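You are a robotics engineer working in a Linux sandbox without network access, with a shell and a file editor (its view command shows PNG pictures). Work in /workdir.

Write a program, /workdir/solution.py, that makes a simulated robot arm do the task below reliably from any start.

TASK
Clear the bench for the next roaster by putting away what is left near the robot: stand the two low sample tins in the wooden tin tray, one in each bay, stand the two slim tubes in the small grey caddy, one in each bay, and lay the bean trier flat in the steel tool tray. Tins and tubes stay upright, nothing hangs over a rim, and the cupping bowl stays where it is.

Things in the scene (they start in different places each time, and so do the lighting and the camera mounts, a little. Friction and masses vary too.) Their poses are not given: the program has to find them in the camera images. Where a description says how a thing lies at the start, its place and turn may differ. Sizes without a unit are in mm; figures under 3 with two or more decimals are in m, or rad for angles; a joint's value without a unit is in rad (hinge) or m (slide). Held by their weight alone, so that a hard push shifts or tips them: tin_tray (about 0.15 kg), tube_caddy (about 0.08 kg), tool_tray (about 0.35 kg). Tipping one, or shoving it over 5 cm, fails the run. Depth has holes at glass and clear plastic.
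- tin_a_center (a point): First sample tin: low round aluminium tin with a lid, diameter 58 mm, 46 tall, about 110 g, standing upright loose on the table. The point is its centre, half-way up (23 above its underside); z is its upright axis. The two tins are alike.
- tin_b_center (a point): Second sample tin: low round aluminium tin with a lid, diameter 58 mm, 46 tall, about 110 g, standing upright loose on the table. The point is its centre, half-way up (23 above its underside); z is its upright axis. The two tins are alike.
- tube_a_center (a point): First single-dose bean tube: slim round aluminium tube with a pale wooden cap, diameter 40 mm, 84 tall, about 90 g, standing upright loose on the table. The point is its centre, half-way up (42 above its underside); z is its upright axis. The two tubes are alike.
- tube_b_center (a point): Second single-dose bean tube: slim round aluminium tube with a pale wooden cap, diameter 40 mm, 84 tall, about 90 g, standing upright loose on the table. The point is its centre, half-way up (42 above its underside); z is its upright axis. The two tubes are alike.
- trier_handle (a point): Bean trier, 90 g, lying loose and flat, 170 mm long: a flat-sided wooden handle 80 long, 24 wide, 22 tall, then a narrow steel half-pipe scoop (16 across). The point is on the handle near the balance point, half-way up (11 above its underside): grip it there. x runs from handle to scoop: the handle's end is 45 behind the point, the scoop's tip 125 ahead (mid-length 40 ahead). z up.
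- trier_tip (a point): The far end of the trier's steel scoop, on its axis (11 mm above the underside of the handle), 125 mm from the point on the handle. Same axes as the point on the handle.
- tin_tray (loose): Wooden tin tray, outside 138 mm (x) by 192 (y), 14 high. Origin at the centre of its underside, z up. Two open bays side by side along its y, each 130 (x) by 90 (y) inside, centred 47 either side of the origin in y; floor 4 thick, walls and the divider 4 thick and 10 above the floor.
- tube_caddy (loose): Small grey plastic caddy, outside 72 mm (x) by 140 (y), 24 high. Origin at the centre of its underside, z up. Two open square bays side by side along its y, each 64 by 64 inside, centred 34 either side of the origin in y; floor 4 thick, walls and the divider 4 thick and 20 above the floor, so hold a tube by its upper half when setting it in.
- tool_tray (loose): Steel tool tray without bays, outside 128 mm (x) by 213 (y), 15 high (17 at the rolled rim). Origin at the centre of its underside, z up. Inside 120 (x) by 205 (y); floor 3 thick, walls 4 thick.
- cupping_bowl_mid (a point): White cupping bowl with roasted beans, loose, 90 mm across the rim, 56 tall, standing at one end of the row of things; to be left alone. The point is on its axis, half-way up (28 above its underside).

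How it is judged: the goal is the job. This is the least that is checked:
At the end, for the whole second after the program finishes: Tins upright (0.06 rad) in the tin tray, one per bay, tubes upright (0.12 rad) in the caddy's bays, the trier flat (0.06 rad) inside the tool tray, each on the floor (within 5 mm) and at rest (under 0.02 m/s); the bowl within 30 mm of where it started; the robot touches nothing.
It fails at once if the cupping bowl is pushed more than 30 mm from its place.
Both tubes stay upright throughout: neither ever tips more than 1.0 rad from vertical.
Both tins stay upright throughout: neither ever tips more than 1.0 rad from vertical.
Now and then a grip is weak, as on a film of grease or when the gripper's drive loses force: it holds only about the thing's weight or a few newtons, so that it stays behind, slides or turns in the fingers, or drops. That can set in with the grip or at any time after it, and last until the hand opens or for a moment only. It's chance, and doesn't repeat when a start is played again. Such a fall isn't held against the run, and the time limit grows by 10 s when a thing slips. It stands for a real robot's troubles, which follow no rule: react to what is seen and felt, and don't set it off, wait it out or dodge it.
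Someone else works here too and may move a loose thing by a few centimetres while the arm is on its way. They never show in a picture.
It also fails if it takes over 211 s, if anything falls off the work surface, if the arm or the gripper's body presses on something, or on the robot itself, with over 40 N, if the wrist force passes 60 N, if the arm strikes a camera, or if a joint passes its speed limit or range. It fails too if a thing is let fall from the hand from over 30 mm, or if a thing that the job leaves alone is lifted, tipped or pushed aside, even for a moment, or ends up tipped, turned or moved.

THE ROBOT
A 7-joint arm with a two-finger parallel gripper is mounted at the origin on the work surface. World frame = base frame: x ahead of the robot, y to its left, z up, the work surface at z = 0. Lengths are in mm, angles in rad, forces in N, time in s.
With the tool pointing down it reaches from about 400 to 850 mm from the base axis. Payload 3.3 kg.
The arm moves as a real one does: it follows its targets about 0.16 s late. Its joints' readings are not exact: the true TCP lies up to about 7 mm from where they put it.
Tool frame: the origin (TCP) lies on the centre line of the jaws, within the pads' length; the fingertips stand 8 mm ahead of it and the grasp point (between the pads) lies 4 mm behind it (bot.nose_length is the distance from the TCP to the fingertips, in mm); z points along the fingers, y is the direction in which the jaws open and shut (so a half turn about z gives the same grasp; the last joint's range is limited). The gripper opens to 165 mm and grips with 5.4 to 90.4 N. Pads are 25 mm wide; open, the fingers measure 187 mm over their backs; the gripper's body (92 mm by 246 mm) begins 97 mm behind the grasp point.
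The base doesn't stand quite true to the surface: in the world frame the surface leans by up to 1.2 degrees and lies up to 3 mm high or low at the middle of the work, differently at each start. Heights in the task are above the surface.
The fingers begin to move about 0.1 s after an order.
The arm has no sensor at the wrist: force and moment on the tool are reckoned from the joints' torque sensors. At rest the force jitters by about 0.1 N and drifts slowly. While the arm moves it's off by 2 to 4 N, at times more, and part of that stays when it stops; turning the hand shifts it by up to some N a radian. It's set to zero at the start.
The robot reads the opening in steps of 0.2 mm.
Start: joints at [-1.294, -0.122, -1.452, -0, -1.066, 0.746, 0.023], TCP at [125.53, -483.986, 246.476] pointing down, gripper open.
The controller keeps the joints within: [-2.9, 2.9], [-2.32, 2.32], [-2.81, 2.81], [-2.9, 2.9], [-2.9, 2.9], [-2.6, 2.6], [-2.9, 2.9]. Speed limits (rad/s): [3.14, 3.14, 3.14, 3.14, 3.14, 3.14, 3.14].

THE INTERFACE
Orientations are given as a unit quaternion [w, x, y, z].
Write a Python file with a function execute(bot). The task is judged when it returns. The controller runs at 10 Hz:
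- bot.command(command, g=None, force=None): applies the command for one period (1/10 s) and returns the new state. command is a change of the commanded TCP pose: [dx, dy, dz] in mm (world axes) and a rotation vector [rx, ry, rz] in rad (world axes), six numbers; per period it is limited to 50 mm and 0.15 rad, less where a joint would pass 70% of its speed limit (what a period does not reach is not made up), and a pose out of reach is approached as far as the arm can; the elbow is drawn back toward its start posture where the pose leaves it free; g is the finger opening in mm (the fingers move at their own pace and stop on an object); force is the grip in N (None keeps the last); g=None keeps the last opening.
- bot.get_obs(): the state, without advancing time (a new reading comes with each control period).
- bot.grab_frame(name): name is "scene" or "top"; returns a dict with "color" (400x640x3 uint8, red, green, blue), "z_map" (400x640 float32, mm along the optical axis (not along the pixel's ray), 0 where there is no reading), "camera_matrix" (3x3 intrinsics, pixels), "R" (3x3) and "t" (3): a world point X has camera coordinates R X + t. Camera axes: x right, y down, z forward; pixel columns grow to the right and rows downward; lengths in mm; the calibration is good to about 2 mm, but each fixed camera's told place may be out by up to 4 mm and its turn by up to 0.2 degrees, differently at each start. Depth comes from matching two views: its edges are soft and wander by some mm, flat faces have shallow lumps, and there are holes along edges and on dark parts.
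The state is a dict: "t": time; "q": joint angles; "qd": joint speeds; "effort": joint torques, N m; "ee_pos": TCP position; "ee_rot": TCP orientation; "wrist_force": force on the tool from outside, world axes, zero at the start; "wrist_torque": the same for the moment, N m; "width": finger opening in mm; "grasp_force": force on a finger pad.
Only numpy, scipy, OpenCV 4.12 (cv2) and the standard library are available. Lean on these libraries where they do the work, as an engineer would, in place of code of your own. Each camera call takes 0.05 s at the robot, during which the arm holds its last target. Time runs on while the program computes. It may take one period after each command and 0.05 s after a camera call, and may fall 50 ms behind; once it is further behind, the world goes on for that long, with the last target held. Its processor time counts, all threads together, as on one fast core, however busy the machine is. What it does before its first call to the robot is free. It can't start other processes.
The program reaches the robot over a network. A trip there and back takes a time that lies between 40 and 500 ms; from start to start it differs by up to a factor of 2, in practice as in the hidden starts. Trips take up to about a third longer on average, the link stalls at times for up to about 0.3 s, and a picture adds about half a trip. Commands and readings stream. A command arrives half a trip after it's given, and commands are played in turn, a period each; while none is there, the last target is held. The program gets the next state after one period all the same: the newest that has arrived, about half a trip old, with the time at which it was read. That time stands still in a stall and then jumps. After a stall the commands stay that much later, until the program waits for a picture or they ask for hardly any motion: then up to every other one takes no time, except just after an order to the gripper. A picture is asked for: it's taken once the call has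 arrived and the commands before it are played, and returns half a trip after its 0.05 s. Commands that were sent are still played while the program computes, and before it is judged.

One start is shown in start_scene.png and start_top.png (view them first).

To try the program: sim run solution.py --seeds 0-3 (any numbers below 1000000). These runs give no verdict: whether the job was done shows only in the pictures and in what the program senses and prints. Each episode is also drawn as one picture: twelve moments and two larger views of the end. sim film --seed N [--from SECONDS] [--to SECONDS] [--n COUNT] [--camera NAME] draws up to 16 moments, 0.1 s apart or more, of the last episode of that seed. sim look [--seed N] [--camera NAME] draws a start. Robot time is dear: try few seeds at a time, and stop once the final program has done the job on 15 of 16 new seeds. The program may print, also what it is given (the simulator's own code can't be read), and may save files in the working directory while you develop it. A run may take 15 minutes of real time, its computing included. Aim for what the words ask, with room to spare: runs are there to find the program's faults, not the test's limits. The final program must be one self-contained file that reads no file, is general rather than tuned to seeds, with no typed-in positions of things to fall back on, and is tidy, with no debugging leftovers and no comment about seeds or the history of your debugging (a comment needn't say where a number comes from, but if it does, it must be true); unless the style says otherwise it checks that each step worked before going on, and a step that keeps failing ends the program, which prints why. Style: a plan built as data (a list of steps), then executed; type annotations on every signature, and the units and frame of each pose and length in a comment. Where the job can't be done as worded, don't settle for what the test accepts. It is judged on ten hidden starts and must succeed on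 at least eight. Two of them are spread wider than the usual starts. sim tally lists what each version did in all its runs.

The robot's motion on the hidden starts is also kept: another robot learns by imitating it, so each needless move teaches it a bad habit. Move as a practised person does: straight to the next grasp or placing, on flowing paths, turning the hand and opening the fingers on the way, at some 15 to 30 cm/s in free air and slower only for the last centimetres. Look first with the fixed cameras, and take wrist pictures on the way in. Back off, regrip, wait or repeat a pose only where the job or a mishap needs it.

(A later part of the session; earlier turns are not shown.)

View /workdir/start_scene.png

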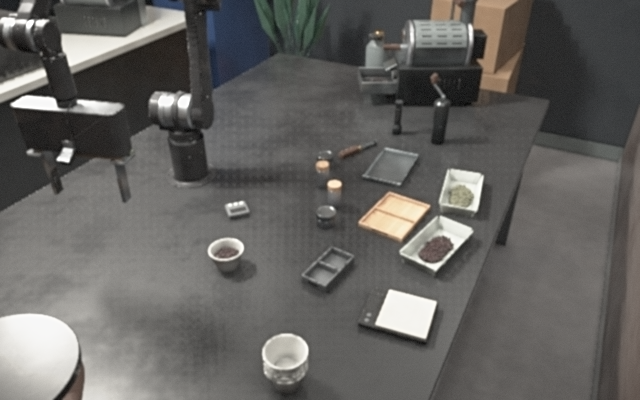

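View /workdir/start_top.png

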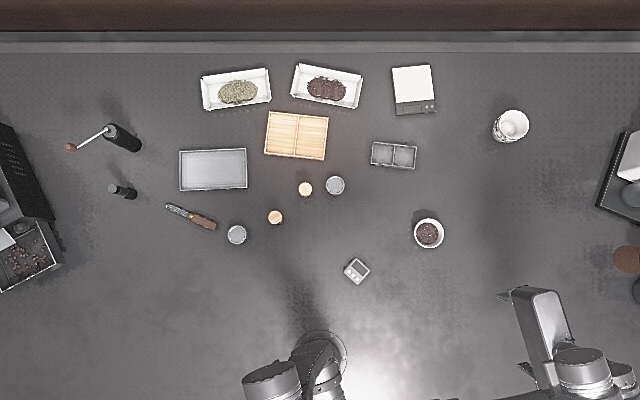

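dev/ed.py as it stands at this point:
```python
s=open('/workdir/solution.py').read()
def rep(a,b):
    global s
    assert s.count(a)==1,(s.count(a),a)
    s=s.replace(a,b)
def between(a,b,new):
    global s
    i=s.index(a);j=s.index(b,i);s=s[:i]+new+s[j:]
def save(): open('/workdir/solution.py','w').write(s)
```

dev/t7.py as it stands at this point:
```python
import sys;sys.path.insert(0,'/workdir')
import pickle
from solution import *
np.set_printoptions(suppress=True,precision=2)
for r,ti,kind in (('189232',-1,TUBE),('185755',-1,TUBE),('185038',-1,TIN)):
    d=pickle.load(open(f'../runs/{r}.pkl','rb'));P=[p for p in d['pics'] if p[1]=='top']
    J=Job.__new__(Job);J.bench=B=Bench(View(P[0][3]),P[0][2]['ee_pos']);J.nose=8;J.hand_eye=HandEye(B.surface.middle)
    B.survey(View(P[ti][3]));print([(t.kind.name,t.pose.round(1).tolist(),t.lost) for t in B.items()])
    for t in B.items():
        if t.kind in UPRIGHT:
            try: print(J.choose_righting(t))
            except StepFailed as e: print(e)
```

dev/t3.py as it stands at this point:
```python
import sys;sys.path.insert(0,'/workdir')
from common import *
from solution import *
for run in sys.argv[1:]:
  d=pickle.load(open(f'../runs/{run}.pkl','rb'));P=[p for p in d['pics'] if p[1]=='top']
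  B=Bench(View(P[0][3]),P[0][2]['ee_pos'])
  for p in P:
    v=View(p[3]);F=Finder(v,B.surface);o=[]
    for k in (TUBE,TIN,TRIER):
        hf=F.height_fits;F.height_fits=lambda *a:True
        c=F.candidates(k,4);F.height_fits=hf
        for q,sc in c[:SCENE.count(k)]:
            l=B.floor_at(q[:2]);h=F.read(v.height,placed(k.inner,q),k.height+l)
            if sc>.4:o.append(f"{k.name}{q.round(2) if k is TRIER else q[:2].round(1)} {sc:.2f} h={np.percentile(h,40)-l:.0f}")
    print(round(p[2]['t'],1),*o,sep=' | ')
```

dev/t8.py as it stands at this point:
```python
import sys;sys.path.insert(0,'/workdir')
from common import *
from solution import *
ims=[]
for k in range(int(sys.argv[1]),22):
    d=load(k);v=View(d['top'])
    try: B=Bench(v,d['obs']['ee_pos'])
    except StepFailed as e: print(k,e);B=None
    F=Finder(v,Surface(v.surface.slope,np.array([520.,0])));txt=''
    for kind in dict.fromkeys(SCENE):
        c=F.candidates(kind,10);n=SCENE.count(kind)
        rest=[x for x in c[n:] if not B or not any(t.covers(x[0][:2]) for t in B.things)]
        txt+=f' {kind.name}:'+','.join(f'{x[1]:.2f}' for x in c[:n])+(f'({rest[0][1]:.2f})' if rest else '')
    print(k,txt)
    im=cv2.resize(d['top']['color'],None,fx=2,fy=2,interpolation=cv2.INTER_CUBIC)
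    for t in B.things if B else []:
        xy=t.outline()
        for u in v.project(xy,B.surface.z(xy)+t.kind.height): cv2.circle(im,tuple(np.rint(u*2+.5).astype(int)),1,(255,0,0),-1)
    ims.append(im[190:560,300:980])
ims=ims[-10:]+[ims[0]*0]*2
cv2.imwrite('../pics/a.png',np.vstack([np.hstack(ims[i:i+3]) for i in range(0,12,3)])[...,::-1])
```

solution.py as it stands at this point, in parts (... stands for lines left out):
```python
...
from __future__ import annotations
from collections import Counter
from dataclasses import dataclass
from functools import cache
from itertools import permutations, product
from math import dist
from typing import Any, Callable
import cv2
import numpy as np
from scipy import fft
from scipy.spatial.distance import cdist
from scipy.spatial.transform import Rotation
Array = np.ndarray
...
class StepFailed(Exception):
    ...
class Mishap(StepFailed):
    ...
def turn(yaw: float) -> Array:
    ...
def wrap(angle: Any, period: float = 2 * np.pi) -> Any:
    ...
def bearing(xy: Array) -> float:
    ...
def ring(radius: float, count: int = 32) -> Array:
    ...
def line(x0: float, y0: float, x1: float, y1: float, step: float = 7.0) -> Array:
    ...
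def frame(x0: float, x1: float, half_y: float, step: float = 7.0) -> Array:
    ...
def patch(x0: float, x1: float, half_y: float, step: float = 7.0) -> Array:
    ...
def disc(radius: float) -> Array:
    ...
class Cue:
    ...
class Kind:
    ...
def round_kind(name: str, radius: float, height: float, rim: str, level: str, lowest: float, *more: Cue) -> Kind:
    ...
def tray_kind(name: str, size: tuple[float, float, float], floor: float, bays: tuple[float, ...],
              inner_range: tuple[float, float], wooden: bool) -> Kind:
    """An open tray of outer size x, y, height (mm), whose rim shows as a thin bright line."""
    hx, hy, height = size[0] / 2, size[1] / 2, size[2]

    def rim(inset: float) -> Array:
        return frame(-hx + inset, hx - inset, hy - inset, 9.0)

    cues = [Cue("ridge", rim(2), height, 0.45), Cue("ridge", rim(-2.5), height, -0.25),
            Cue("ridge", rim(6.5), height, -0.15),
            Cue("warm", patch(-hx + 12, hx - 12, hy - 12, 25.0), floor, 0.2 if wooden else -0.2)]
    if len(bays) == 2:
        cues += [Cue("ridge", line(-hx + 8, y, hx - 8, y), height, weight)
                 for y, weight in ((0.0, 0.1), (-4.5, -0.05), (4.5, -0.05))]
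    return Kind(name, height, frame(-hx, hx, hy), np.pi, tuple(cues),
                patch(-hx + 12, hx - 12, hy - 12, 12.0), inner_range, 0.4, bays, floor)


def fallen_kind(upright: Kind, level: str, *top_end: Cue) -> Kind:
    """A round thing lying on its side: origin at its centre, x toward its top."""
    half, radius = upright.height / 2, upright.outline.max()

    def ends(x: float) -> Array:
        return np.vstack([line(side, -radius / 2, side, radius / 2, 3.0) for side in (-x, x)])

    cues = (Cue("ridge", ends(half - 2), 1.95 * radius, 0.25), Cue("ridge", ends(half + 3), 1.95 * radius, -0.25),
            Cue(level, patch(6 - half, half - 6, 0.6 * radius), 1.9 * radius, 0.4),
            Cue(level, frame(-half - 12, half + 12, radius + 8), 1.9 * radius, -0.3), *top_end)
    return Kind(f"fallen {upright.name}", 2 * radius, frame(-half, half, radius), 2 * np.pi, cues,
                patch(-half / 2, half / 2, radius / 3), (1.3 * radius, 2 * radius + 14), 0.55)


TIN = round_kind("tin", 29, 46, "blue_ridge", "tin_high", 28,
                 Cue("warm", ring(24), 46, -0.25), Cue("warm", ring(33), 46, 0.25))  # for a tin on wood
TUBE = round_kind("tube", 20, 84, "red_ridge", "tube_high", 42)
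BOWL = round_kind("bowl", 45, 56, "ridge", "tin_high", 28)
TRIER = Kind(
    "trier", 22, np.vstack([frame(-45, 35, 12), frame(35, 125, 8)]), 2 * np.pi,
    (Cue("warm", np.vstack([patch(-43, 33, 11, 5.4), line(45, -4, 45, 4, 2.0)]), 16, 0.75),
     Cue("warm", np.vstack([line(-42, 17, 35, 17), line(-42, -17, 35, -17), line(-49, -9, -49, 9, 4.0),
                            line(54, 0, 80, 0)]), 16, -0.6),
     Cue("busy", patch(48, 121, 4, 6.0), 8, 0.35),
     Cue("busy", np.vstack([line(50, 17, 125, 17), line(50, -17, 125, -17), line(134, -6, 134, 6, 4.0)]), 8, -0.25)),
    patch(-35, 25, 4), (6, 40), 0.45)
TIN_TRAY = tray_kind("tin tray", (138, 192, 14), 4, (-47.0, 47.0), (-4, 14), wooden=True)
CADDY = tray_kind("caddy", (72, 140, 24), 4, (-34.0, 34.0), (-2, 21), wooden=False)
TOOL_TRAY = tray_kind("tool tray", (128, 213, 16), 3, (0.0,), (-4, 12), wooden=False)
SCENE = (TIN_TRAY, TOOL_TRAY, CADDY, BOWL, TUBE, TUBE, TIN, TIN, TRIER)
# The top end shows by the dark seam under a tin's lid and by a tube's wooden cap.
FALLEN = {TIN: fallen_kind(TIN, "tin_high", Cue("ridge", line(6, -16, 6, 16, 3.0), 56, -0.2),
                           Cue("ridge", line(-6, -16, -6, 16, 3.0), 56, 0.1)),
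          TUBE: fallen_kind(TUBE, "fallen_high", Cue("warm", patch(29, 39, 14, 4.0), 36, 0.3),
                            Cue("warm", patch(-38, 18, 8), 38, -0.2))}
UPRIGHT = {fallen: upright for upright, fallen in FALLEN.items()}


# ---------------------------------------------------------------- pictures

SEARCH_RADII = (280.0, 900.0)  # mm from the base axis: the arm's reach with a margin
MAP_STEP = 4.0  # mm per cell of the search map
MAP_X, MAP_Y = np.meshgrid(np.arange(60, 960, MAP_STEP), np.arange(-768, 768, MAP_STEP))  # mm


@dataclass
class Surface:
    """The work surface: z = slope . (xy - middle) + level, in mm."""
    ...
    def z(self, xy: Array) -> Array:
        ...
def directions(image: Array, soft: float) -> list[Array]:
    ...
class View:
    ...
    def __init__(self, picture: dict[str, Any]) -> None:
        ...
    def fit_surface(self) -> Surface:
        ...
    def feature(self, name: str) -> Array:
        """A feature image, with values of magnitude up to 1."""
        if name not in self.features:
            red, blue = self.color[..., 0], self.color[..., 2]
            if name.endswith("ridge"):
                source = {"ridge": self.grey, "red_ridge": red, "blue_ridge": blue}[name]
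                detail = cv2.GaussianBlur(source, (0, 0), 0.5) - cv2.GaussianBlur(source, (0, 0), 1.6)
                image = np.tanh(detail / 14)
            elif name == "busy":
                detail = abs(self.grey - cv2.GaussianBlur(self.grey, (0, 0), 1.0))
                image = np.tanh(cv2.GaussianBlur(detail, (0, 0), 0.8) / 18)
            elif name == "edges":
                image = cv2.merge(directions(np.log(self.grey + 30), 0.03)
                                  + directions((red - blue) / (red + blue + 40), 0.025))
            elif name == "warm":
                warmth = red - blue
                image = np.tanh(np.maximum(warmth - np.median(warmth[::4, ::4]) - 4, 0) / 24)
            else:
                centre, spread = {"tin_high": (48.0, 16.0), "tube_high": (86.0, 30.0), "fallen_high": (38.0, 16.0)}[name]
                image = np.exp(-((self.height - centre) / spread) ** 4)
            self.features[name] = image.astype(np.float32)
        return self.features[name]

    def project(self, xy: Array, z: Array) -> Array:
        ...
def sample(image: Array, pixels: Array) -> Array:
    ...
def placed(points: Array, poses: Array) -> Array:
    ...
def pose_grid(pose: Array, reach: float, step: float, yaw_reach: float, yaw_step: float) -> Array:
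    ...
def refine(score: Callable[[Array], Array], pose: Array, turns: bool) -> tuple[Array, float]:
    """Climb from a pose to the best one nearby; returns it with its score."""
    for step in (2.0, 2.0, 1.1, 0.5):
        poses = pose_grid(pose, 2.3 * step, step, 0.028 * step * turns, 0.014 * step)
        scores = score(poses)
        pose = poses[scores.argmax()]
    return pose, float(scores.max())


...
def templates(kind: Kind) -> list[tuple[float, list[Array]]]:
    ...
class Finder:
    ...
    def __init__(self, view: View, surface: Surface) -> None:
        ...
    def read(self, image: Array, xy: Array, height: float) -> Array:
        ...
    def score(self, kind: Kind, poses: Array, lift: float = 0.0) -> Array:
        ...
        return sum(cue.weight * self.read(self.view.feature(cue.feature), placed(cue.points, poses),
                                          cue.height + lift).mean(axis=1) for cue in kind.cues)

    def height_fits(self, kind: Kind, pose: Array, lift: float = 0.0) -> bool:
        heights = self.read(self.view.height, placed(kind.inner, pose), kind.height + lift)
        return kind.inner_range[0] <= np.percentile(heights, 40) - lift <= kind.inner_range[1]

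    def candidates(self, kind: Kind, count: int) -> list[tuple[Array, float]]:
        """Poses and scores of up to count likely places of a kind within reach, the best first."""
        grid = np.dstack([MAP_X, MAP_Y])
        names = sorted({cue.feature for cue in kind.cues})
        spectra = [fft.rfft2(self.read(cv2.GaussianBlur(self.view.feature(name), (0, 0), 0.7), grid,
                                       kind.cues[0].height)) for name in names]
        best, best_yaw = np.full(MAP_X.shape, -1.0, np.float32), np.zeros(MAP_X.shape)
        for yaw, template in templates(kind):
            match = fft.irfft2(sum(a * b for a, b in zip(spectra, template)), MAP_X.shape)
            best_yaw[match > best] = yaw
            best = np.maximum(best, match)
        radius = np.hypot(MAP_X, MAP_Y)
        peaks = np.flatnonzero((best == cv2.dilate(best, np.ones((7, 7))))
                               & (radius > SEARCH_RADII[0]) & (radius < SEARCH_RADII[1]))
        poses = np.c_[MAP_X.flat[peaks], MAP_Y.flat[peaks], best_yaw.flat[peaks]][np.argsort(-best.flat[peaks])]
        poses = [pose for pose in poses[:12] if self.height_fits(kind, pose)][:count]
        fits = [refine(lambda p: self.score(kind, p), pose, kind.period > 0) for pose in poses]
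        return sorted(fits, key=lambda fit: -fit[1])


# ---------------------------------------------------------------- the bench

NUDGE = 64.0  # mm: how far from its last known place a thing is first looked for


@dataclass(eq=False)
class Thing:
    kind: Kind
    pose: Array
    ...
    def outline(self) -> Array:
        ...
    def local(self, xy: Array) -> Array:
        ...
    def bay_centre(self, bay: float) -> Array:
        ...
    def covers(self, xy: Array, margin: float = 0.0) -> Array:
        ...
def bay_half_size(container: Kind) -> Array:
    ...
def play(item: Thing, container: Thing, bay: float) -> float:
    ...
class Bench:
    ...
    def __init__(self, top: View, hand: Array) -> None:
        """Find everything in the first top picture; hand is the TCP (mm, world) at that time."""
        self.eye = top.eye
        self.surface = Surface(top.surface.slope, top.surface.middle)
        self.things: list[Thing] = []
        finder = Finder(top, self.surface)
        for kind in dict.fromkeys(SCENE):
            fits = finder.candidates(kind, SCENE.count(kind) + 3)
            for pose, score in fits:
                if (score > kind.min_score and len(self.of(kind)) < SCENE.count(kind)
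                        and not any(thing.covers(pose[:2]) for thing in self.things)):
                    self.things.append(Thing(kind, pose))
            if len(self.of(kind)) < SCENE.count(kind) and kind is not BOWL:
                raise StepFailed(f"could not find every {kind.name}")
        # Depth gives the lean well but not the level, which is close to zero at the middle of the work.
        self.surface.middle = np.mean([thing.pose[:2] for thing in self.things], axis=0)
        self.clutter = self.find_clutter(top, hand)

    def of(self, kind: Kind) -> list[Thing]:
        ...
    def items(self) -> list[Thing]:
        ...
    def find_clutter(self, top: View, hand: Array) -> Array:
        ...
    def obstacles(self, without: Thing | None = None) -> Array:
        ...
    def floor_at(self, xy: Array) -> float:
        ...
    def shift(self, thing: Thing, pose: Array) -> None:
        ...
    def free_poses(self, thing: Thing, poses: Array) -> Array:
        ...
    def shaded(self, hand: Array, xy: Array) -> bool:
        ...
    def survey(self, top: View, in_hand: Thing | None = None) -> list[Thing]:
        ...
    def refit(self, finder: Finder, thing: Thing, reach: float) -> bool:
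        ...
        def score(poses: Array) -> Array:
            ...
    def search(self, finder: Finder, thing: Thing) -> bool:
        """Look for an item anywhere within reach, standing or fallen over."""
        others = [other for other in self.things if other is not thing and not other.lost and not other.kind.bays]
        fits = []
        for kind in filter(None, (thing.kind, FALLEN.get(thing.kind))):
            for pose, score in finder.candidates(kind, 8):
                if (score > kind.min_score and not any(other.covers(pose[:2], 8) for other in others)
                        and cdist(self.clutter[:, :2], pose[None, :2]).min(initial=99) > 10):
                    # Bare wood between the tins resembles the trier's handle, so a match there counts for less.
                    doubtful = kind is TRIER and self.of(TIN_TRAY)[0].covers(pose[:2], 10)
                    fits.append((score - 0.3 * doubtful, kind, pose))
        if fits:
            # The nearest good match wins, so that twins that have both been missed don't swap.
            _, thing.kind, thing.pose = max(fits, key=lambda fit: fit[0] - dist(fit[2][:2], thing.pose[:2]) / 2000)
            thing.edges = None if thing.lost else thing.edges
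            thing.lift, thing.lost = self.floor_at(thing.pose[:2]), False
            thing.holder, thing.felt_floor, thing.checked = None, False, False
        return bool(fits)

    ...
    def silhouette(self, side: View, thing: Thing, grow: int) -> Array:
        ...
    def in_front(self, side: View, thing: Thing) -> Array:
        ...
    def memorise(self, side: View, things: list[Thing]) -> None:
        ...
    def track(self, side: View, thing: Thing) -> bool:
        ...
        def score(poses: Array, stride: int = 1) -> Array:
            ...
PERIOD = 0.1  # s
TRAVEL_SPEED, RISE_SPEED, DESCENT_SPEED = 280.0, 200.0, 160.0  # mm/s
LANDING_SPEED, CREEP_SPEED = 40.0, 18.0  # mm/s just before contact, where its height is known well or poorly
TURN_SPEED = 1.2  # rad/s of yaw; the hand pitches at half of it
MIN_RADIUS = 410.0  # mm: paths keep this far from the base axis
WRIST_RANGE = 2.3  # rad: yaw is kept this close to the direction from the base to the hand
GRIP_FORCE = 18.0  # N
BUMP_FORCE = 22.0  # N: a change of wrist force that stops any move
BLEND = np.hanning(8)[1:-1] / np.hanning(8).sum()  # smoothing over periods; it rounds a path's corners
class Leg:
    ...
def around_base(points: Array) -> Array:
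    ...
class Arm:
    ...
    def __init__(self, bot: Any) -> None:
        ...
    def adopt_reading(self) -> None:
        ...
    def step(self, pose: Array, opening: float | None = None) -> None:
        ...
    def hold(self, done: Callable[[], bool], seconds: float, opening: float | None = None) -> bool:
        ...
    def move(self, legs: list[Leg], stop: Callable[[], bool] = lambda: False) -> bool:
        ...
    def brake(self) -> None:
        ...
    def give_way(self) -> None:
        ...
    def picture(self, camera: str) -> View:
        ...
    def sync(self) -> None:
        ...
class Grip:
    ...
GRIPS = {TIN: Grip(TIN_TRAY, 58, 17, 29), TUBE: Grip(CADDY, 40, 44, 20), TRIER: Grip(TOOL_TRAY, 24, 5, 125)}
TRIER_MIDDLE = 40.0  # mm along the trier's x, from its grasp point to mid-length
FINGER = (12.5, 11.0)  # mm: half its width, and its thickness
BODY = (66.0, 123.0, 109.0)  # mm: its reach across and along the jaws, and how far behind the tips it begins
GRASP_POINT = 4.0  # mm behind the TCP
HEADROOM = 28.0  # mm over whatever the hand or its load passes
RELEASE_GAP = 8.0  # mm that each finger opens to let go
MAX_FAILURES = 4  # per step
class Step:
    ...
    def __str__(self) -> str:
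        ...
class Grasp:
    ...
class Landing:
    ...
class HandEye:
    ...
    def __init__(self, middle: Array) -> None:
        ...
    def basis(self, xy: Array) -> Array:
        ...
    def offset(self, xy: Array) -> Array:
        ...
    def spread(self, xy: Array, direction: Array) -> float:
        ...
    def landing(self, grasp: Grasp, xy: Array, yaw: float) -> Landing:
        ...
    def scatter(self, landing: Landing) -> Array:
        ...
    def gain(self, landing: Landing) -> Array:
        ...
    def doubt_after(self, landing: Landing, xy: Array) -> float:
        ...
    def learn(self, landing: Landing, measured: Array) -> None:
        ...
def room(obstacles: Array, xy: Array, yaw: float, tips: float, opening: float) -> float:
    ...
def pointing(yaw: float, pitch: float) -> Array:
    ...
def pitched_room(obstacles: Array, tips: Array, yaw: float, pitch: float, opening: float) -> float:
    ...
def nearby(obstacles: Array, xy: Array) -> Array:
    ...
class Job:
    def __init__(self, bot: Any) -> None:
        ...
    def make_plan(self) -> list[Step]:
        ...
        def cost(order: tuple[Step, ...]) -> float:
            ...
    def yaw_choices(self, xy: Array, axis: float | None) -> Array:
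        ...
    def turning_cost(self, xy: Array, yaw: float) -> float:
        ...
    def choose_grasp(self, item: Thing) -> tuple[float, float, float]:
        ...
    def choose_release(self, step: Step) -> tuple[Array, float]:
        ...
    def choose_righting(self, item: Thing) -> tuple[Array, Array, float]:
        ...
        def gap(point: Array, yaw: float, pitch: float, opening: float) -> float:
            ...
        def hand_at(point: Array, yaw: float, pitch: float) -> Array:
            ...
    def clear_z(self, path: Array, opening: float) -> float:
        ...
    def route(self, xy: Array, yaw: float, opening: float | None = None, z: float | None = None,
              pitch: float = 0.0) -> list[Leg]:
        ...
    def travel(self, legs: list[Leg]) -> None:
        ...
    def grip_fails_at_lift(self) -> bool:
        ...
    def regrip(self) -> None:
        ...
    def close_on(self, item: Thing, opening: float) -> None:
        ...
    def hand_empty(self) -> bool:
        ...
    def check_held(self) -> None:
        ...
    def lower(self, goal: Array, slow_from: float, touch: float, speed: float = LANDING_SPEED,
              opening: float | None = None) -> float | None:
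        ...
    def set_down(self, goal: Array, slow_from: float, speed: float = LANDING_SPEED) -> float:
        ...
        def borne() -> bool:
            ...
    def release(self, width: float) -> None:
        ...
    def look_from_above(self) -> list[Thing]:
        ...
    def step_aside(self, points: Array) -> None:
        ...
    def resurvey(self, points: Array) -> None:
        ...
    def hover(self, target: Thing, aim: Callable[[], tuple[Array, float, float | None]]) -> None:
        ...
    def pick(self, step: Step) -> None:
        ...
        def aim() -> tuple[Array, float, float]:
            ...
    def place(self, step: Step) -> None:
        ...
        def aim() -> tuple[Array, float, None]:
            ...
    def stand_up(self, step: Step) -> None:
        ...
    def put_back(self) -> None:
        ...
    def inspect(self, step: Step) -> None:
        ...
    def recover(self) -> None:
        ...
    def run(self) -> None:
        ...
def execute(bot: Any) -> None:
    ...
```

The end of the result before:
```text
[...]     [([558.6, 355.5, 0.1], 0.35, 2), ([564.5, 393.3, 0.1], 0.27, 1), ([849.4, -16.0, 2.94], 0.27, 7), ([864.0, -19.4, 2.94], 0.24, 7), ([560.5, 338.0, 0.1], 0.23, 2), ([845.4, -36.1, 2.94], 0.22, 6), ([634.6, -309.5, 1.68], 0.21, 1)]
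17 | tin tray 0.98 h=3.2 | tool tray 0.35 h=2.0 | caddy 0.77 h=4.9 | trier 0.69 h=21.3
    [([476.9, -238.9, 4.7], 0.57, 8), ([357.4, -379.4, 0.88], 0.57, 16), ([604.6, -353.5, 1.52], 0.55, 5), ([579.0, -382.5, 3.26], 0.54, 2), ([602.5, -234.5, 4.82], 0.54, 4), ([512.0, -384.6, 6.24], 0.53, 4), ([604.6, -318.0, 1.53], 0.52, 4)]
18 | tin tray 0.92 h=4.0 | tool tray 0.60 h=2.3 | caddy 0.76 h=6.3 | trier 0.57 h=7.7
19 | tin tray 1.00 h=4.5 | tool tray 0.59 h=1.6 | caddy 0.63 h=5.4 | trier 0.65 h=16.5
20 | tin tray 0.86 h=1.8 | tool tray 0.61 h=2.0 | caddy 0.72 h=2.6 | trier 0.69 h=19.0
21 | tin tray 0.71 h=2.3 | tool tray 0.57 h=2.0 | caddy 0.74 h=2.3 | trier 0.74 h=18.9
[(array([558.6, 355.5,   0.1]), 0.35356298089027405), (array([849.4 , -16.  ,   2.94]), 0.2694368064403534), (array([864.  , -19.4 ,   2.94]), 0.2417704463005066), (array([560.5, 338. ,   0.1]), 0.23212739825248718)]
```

```bash
cd /workdir/dev; python3 - <<'E'
from ed import *
rep('''            Cue("ridge", rim(6.5), height, -0.15),
''','''            Cue("ridge", rim(6.5), height, -0.15),
            Cue("busy", rim(1), height, 0.3), Cue("busy", rim(-12), height, -0.15),
            Cue("busy", patch(-hx + 18, hx - 18, hy - 18, 12.0), floor, -0.25),
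''')
rep("inner_range, 0.4, bays","inner_range, 0.45, bays")
rep("(-4, 14), wooden","(-7, 14), wooden");rep("(-2, 21), wooden","(-6, 21), wooden");rep("(-4, 12), wooden","(-7, 12), wooden")
between("TRIER = Kind(","TIN_TRAY = ",'''TRIER = Kind(
    "trier", 22, np.vstack([frame(-45, 35, 12), frame(35, 125, 8)]), 2 * np.pi,
    (Cue("warm", np.vstack([patch(-43, 33, 11, 5.4), line(45, -4, 45, 4, 2.0)]), 16, 0.75),
     Cue("warm", np.vstack([line(-42, 17, 35, 17), line(-42, -17, 35, -17), line(-49, -9, -49, 9, 4.0),
                            line(54, 0, 80, 0)]), 16, -0.6),
     Cue("warm", np.vstack([line(-42, 28, 35, 28), line(-42, -28, 35, -28)]), 16, -0.25),
     Cue("handle_high", patch(-36, 26, 4), 22, 0.2),
     Cue("busy", patch(48, 121, 4, 6.0), 8, 0.35),
     Cue("busy", np.vstack([line(50, 17, 125, 17), line(50, -17, 125, -17), line(134, -6, 134, 6, 4.0)]), 8, -0.25)),
    patch(-35, 25, 4), (6, 40), 0.5)
''')
rep('''                centre, spread = {"tin_high": (48.0, 16.0), "tube_high": (86.0, 30.0), "fallen_high": (38.0, 16.0)}[name]
''','''                centre, spread = HEIGHT_BANDS[name]
''')
rep("MAP_STEP = 4.0",'''# Features that mark a band of heights: its middle and half its width, in mm.
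HEIGHT_BANDS = {"tin_high": (48, 16), "tube_high": (86, 30), "fallen_high": (38, 16), "handle_high": (23, 12)}
MAP_STEP = 4.0''')
rep('''    def candidates(self, kind: Kind, count: int) -> list[tuple[Array, float]]:
        """Poses and scores of up to count likely places of a kind within reach, the best first."""''','''    def candidates(self, kind: Kind, count: int, others: list[Thing]) -> list[tuple[Array, float]]:
        """Poses and scores of up to count likely places of a kind, clear of other things, the best first."""''')
between("        poses = [pose for pose in poses[:12]","\n\n# ---------------------------------------------------------------- the bench",'''        for other in others:
            poses = poses[~other.covers(poses[:, :2], 8)]
        poses = [pose for pose in poses[:25] if self.height_fits(kind, pose)][:count]
        fits = []
        for pose in poses:
            around = pose_grid(pose, 9.0, 3.0, 0.06 * (kind.period > 0), 0.03)
            fits.append(refine(lambda p: self.score(kind, p), around[self.score(kind, around).argmax()], kind.period > 0))
        return sorted(fits, key=lambda fit: -fit[1])
''')
rep("finder.candidates(kind, SCENE.count(kind) + 3)","finder.candidates(kind, SCENE.count(kind) + 2, self.things)")
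rep('''            for pose, score in finder.candidates(kind, 8):
                if (score > kind.min_score and not any(other.covers(pose[:2], 8) for other in others)
                        and cdist(self.clutter[:, :2], pose[None, :2]).min(initial=99) > 10):
''','''            for pose, score in finder.candidates(kind, 6, others):
                if score > kind.min_score and cdist(self.clutter[:, :2], pose[None, :2]).min(initial=99) > 10:
''')
rep("    for step in (2.0, 2.0, 1.1, 0.5):","    for step in (2.0, 1.1, 0.5):")
save()
E
sed -i 's/c=F.candidates(kind,10)/c=F.candidates(kind,10,[t for t in B.things if SCENE.index(t.kind)<SCENE.index(kind)])/' t8.py; sed -i 's/    try: B=Bench/    import time;t0=time.process_time()\n    try: B=Bench/; s/    F=Finder(v,Surface/    t0=time.process_time()-t0;F=Finder(v,Surface/; s/print(k,txt)/print(k,round(t0,2),txt)/' t8.py; python3 t8.py 0; python3 t7.py
cat > t10.py <<'E'
import sys;sys.path.insert(0,'/workdir')
import pickle
from solution import *
for run in ('181250','181427','181724','185995','189812','193896'):
  d=pickle.load(open(f'../runs/{run}.pkl','rb'));P=[p for p in d['pics'] if p[1]=='top']
  B=Bench(View(P[0][3]),P[0][2]['ee_pos']);v=View(P[-1][3])
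  for t in B.items(): t.lost=True
  seen=B.survey(v);F=Finder(v,B.surface)
  print([(t.kind.name,round(float(F.score(t.kind,t.pose,t.lift)[0]),2),t in seen,t.kind in GRIPS and round(max(play(t,c:=B.of(GRIPS[t.kind].container)[0],y) for y in GRIPS[t.kind].container.bays))) for t in B.things])
E
python3 t10.py
```

View /workdir/pics/a.png

```text
0 2.31  tin tray:1.13 tool tray:0.83(0.28) caddy:0.93(0.35) bowl:0.89(0.11) tube:0.93,0.93(0.40) tin:0.91,0.86(0.22) trier:0.89(0.46)
1 0.88  tin tray:1.10 tool tray:0.85(0.26) caddy:0.83(0.38) bowl:0.88(0.46) tube:0.95,0.91(0.38) tin:0.94,0.87(0.22) trier:0.88(0.47)
2 0.72  tin tray:1.14 tool tray:0.87 caddy:0.94(0.34) bowl:0.90(0.12) tube:0.96,0.89(0.43) tin:0.90,0.85(0.16) trier:0.91(0.43)
3 0.72  tin tray:1.18 tool tray:0.83(0.28) caddy:0.83(0.33) bowl:0.88(0.13) tube:0.94,0.91(0.43) tin:0.90,0.88(0.23) trier:0.93(0.44)
4 0.69  tin tray:1.09 tool tray:0.86(0.24) caddy:0.85(0.33) bowl:0.87(0.10) tube:0.93,0.90(0.42) tin:0.92,0.92(0.22) trier:0.92(0.45)
5 0.66  tin tray:1.14 tool tray:0.80(0.35) caddy:0.88(0.35) bowl:0.87(0.10) tube:0.95,0.90(0.44) tin:0.89,0.89(0.21) trier:0.93(0.46)
6 0.66  tin tray:1.05 tool tray:0.87(0.33) caddy:0.94(0.34) bowl:0.82(0.10) tube:0.94,0.90(0.44) tin:0.89,0.88(0.19) trier:0.87(0.44)
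7 0.75  tin tray:1.07 tool tray:0.83(0.26) caddy:0.93(0.36) bowl:0.92(0.11) tube:0.95,0.94(0.39) tin:0.93,0.92(0.20) trier:0.95(0.49)
8 0.91  tin tray:1.18 tool tray:0.83(0.30) caddy:0.89(0.36) bowl:0.90(0.10) tube:0.92,0.90(0.43) tin:0.93,0.91(0.21) trier:0.87(0.43)
9 1.0  tin tray:1.16 tool tray:0.86(0.32) caddy:0.95(0.35) bowl:0.89(0.11) tube:0.93,0.92(0.36) tin:0.89,0.88(0.22) trier:0.91(0.43)
10 0.97  tin tray:1.15 tool tray:0.72(0.31) caddy:0.95(0.37) bowl:0.85(0.13) tube:0.95,0.93(0.44) tin:0.92,0.88(0.19) trier:0.85(0.42)
11 0.77  tin tray:1.04 tool tray:0.81(0.26) caddy:0.90(0.35) bowl:0.93 tube:0.95,0.95(0.45) tin:0.92,0.90(0.22) trier:0.88(0.45)
12 0.68  tin tray:1.14 tool tray:0.77(0.26) caddy:0.77(0.36) bowl:0.90(0.10) tube:0.94,0.94(0.39) tin:0.91,0.90(0.21) trier:0.87(0.46)
13 0.75  tin tray:1.15 tool tray:0.82(0.29) caddy:0.92(0.36) bowl:0.87(0.11) tube:0.92,0.90(0.47) tin:0.92,0.89(0.19) trier:0.92(0.41)
14 0.83  tin tray:1.20 tool tray:0.84(0.26) caddy:0.94(0.32) bowl:0.83(0.30) tube:0.91,0.88(0.39) tin:0.93,0.89(0.19) trier:0.89(0.42)
15 0.94  tin tray:1.08 tool tray:0.81(0.25) caddy:0.91(0.33) bowl:0.83(0.13) tube:0.91,0.91(0.45) tin:0.92,0.88(0.18) trier:0.82(0.42)
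16 0.7  tin tray:1.12 tool tray:0.83(0.27) caddy:0.96(0.37) bowl:0.88(0.09) tube:0.91,0.90(0.40) tin:0.91,0.90(0.18) trier:0.90(0.44)
17 0.66  tin tray:1.18 tool tray:0.71(0.29) caddy:0.95(0.36) bowl:0.79(0.14) tube:0.94,0.91(0.46) tin:0.92,0.90(0.26) trier:0.89(0.47)
18 0.69  tin tray:1.13 tool tray:0.84(0.23) caddy:0.93(0.37) bowl:0.93(0.09) tube:0.94,0.93(0.41) tin:0.93,0.92(0.19) trier:0.74(0.44)
19 0.74  tin tray:1.18 tool tray:0.82(0.26) caddy:0.79(0.36) bowl:0.80(0.12) tube:0.93,0.93(0.39) tin:0.92,0.86(0.21) trier:0.83(0.44)
20 0.64  tin tray:1.06(0.36) tool tray:0.83(0.31) caddy:0.90(0.35) bowl:0.84(0.12) tube:0.92,0.89(0.44) tin:0.91,0.90(0.18) trier:0.89(0.41)
21 0.83  tin tray:0.88 tool tray:0.79(0.27) caddy:0.90(0.37) bowl:0.87(0.12) tube:0.96,0.88(0.46) tin:0.92,0.91(0.20) trier:0.93(0.46)
[('fallen tube', [613.5, -172.4, 0.6], False), ('tube', [510.8, -196.9, 0.0], False), ('tin', [684.5, -10.6, 0.0], False), ('tin', [692.0, 84.9, 0.0], False), ('trier', [536.9, 221.4, 1.5], False)]
(array([ 597.67, -182.71,   16.73,    0.58,   -0.55]), array([ 331.26, -274.57,   17.97,    0.8 ,    1.02]), 54.0)
[('fallen tube', [605.1, -168.6, 0.3], False), ('tube', [511.4, -194.9, 0.0], False), ('tin', [684.0, -11.1, 0.0], False), ('tin', [692.0, 85.6, 0.0], False), ('trier', [537.9, 219.3, 1.5], False)]
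(array([ 586.94, -173.8 ,   16.86,    0.28,   -0.55]), array([ 302.19, -306.27,   17.35,    0.7 ,    1.02]), 62.0)
[('tube', [423.4, 159.5, 0.0], False), ('tube', [387.2, 233.9, 0.0], False), ('fallen tin', [502.5, -59.9, 2.5], False), ('tin', [567.6, -126.4, 0.0], False), ('trier', [461.4, -462.9, 1.5], False)]
(array([500.85, -58.73,  29.26,  -0.62,   0.7 ]), array([421.82, -82.39,  26.44,  -1.7 ,  -0.87]), 80.0)
[('tin tray', 0.81, False, False), ('tool tray', 0.74, True, False), ('caddy', 0.59, True, False), ('bowl', 0.86, True, False), ('tube', 0.77, True, 10), ('fallen tube', 0.87, True, False), ('tin', 0.6, True, 14), ('tin', -0.01, False, -320), ('trier', 0.9, True, 16)]
[('tin tray', 1.07, True, False), ('tool tray', 0.77, True, False), ('caddy', 0.55, True, False), ('bowl', 0.91, True, False), ('fallen tube', 0.8, True, False), ('tube', 0.8, True, 10), ('tin', 0.78, True, 10), ('tin', 0.01, False, -522), ('trier', 0.87, True, 12)]
[('tin tray', 0.96, True, False), ('tool tray', 0.78, True, False), ('caddy', 0.54, False, False), ('bowl', 0.84, True, False), ('tube', 0.8, True, 10), ('fallen tube', 0.82, True, False), ('tin', 0.78, True, 12), ('tin', -0.03, False, -407), ('trier', 0.83, True, 13)]
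[('tin tray', 1.04, True, False), ('tool tray', 0.66, False, False), ('caddy', 0.66, True, False), ('bowl', 0.04, False, False), ('tube', 0.84, True, 11), ('fallen tube', 0.72, True, False), ('tin', 0.85, True, 15), ('tin', -0.0, False, -134), ('trier', 0.8, True, 16)]
[('tin tray', 1.06, True, False), ('tool tray', 0.78, True, False), ('caddy', 0.69, True, False), ('bowl', 0.89, True, False), ('fallen tube', 0.78, True, False), ('tube', 0.84, True, 12), ('tin', 0.9, True, 15), ('tin', -0.01, False, -353), ('trier', 0.91, True, 17)]
[('tin tray', 1.04, True, False), ('tool tray', 0.75, True, False), ('caddy', 0.24, False, False), ('bowl', 0.64, False, False), ('tube', 0.82, True, 10), ('tube', 0.81, True, 9), ('tin', 0.79, True, 13), ('tin', 0.8, True, 16), ('trier', 0.91, True, 14)]
```

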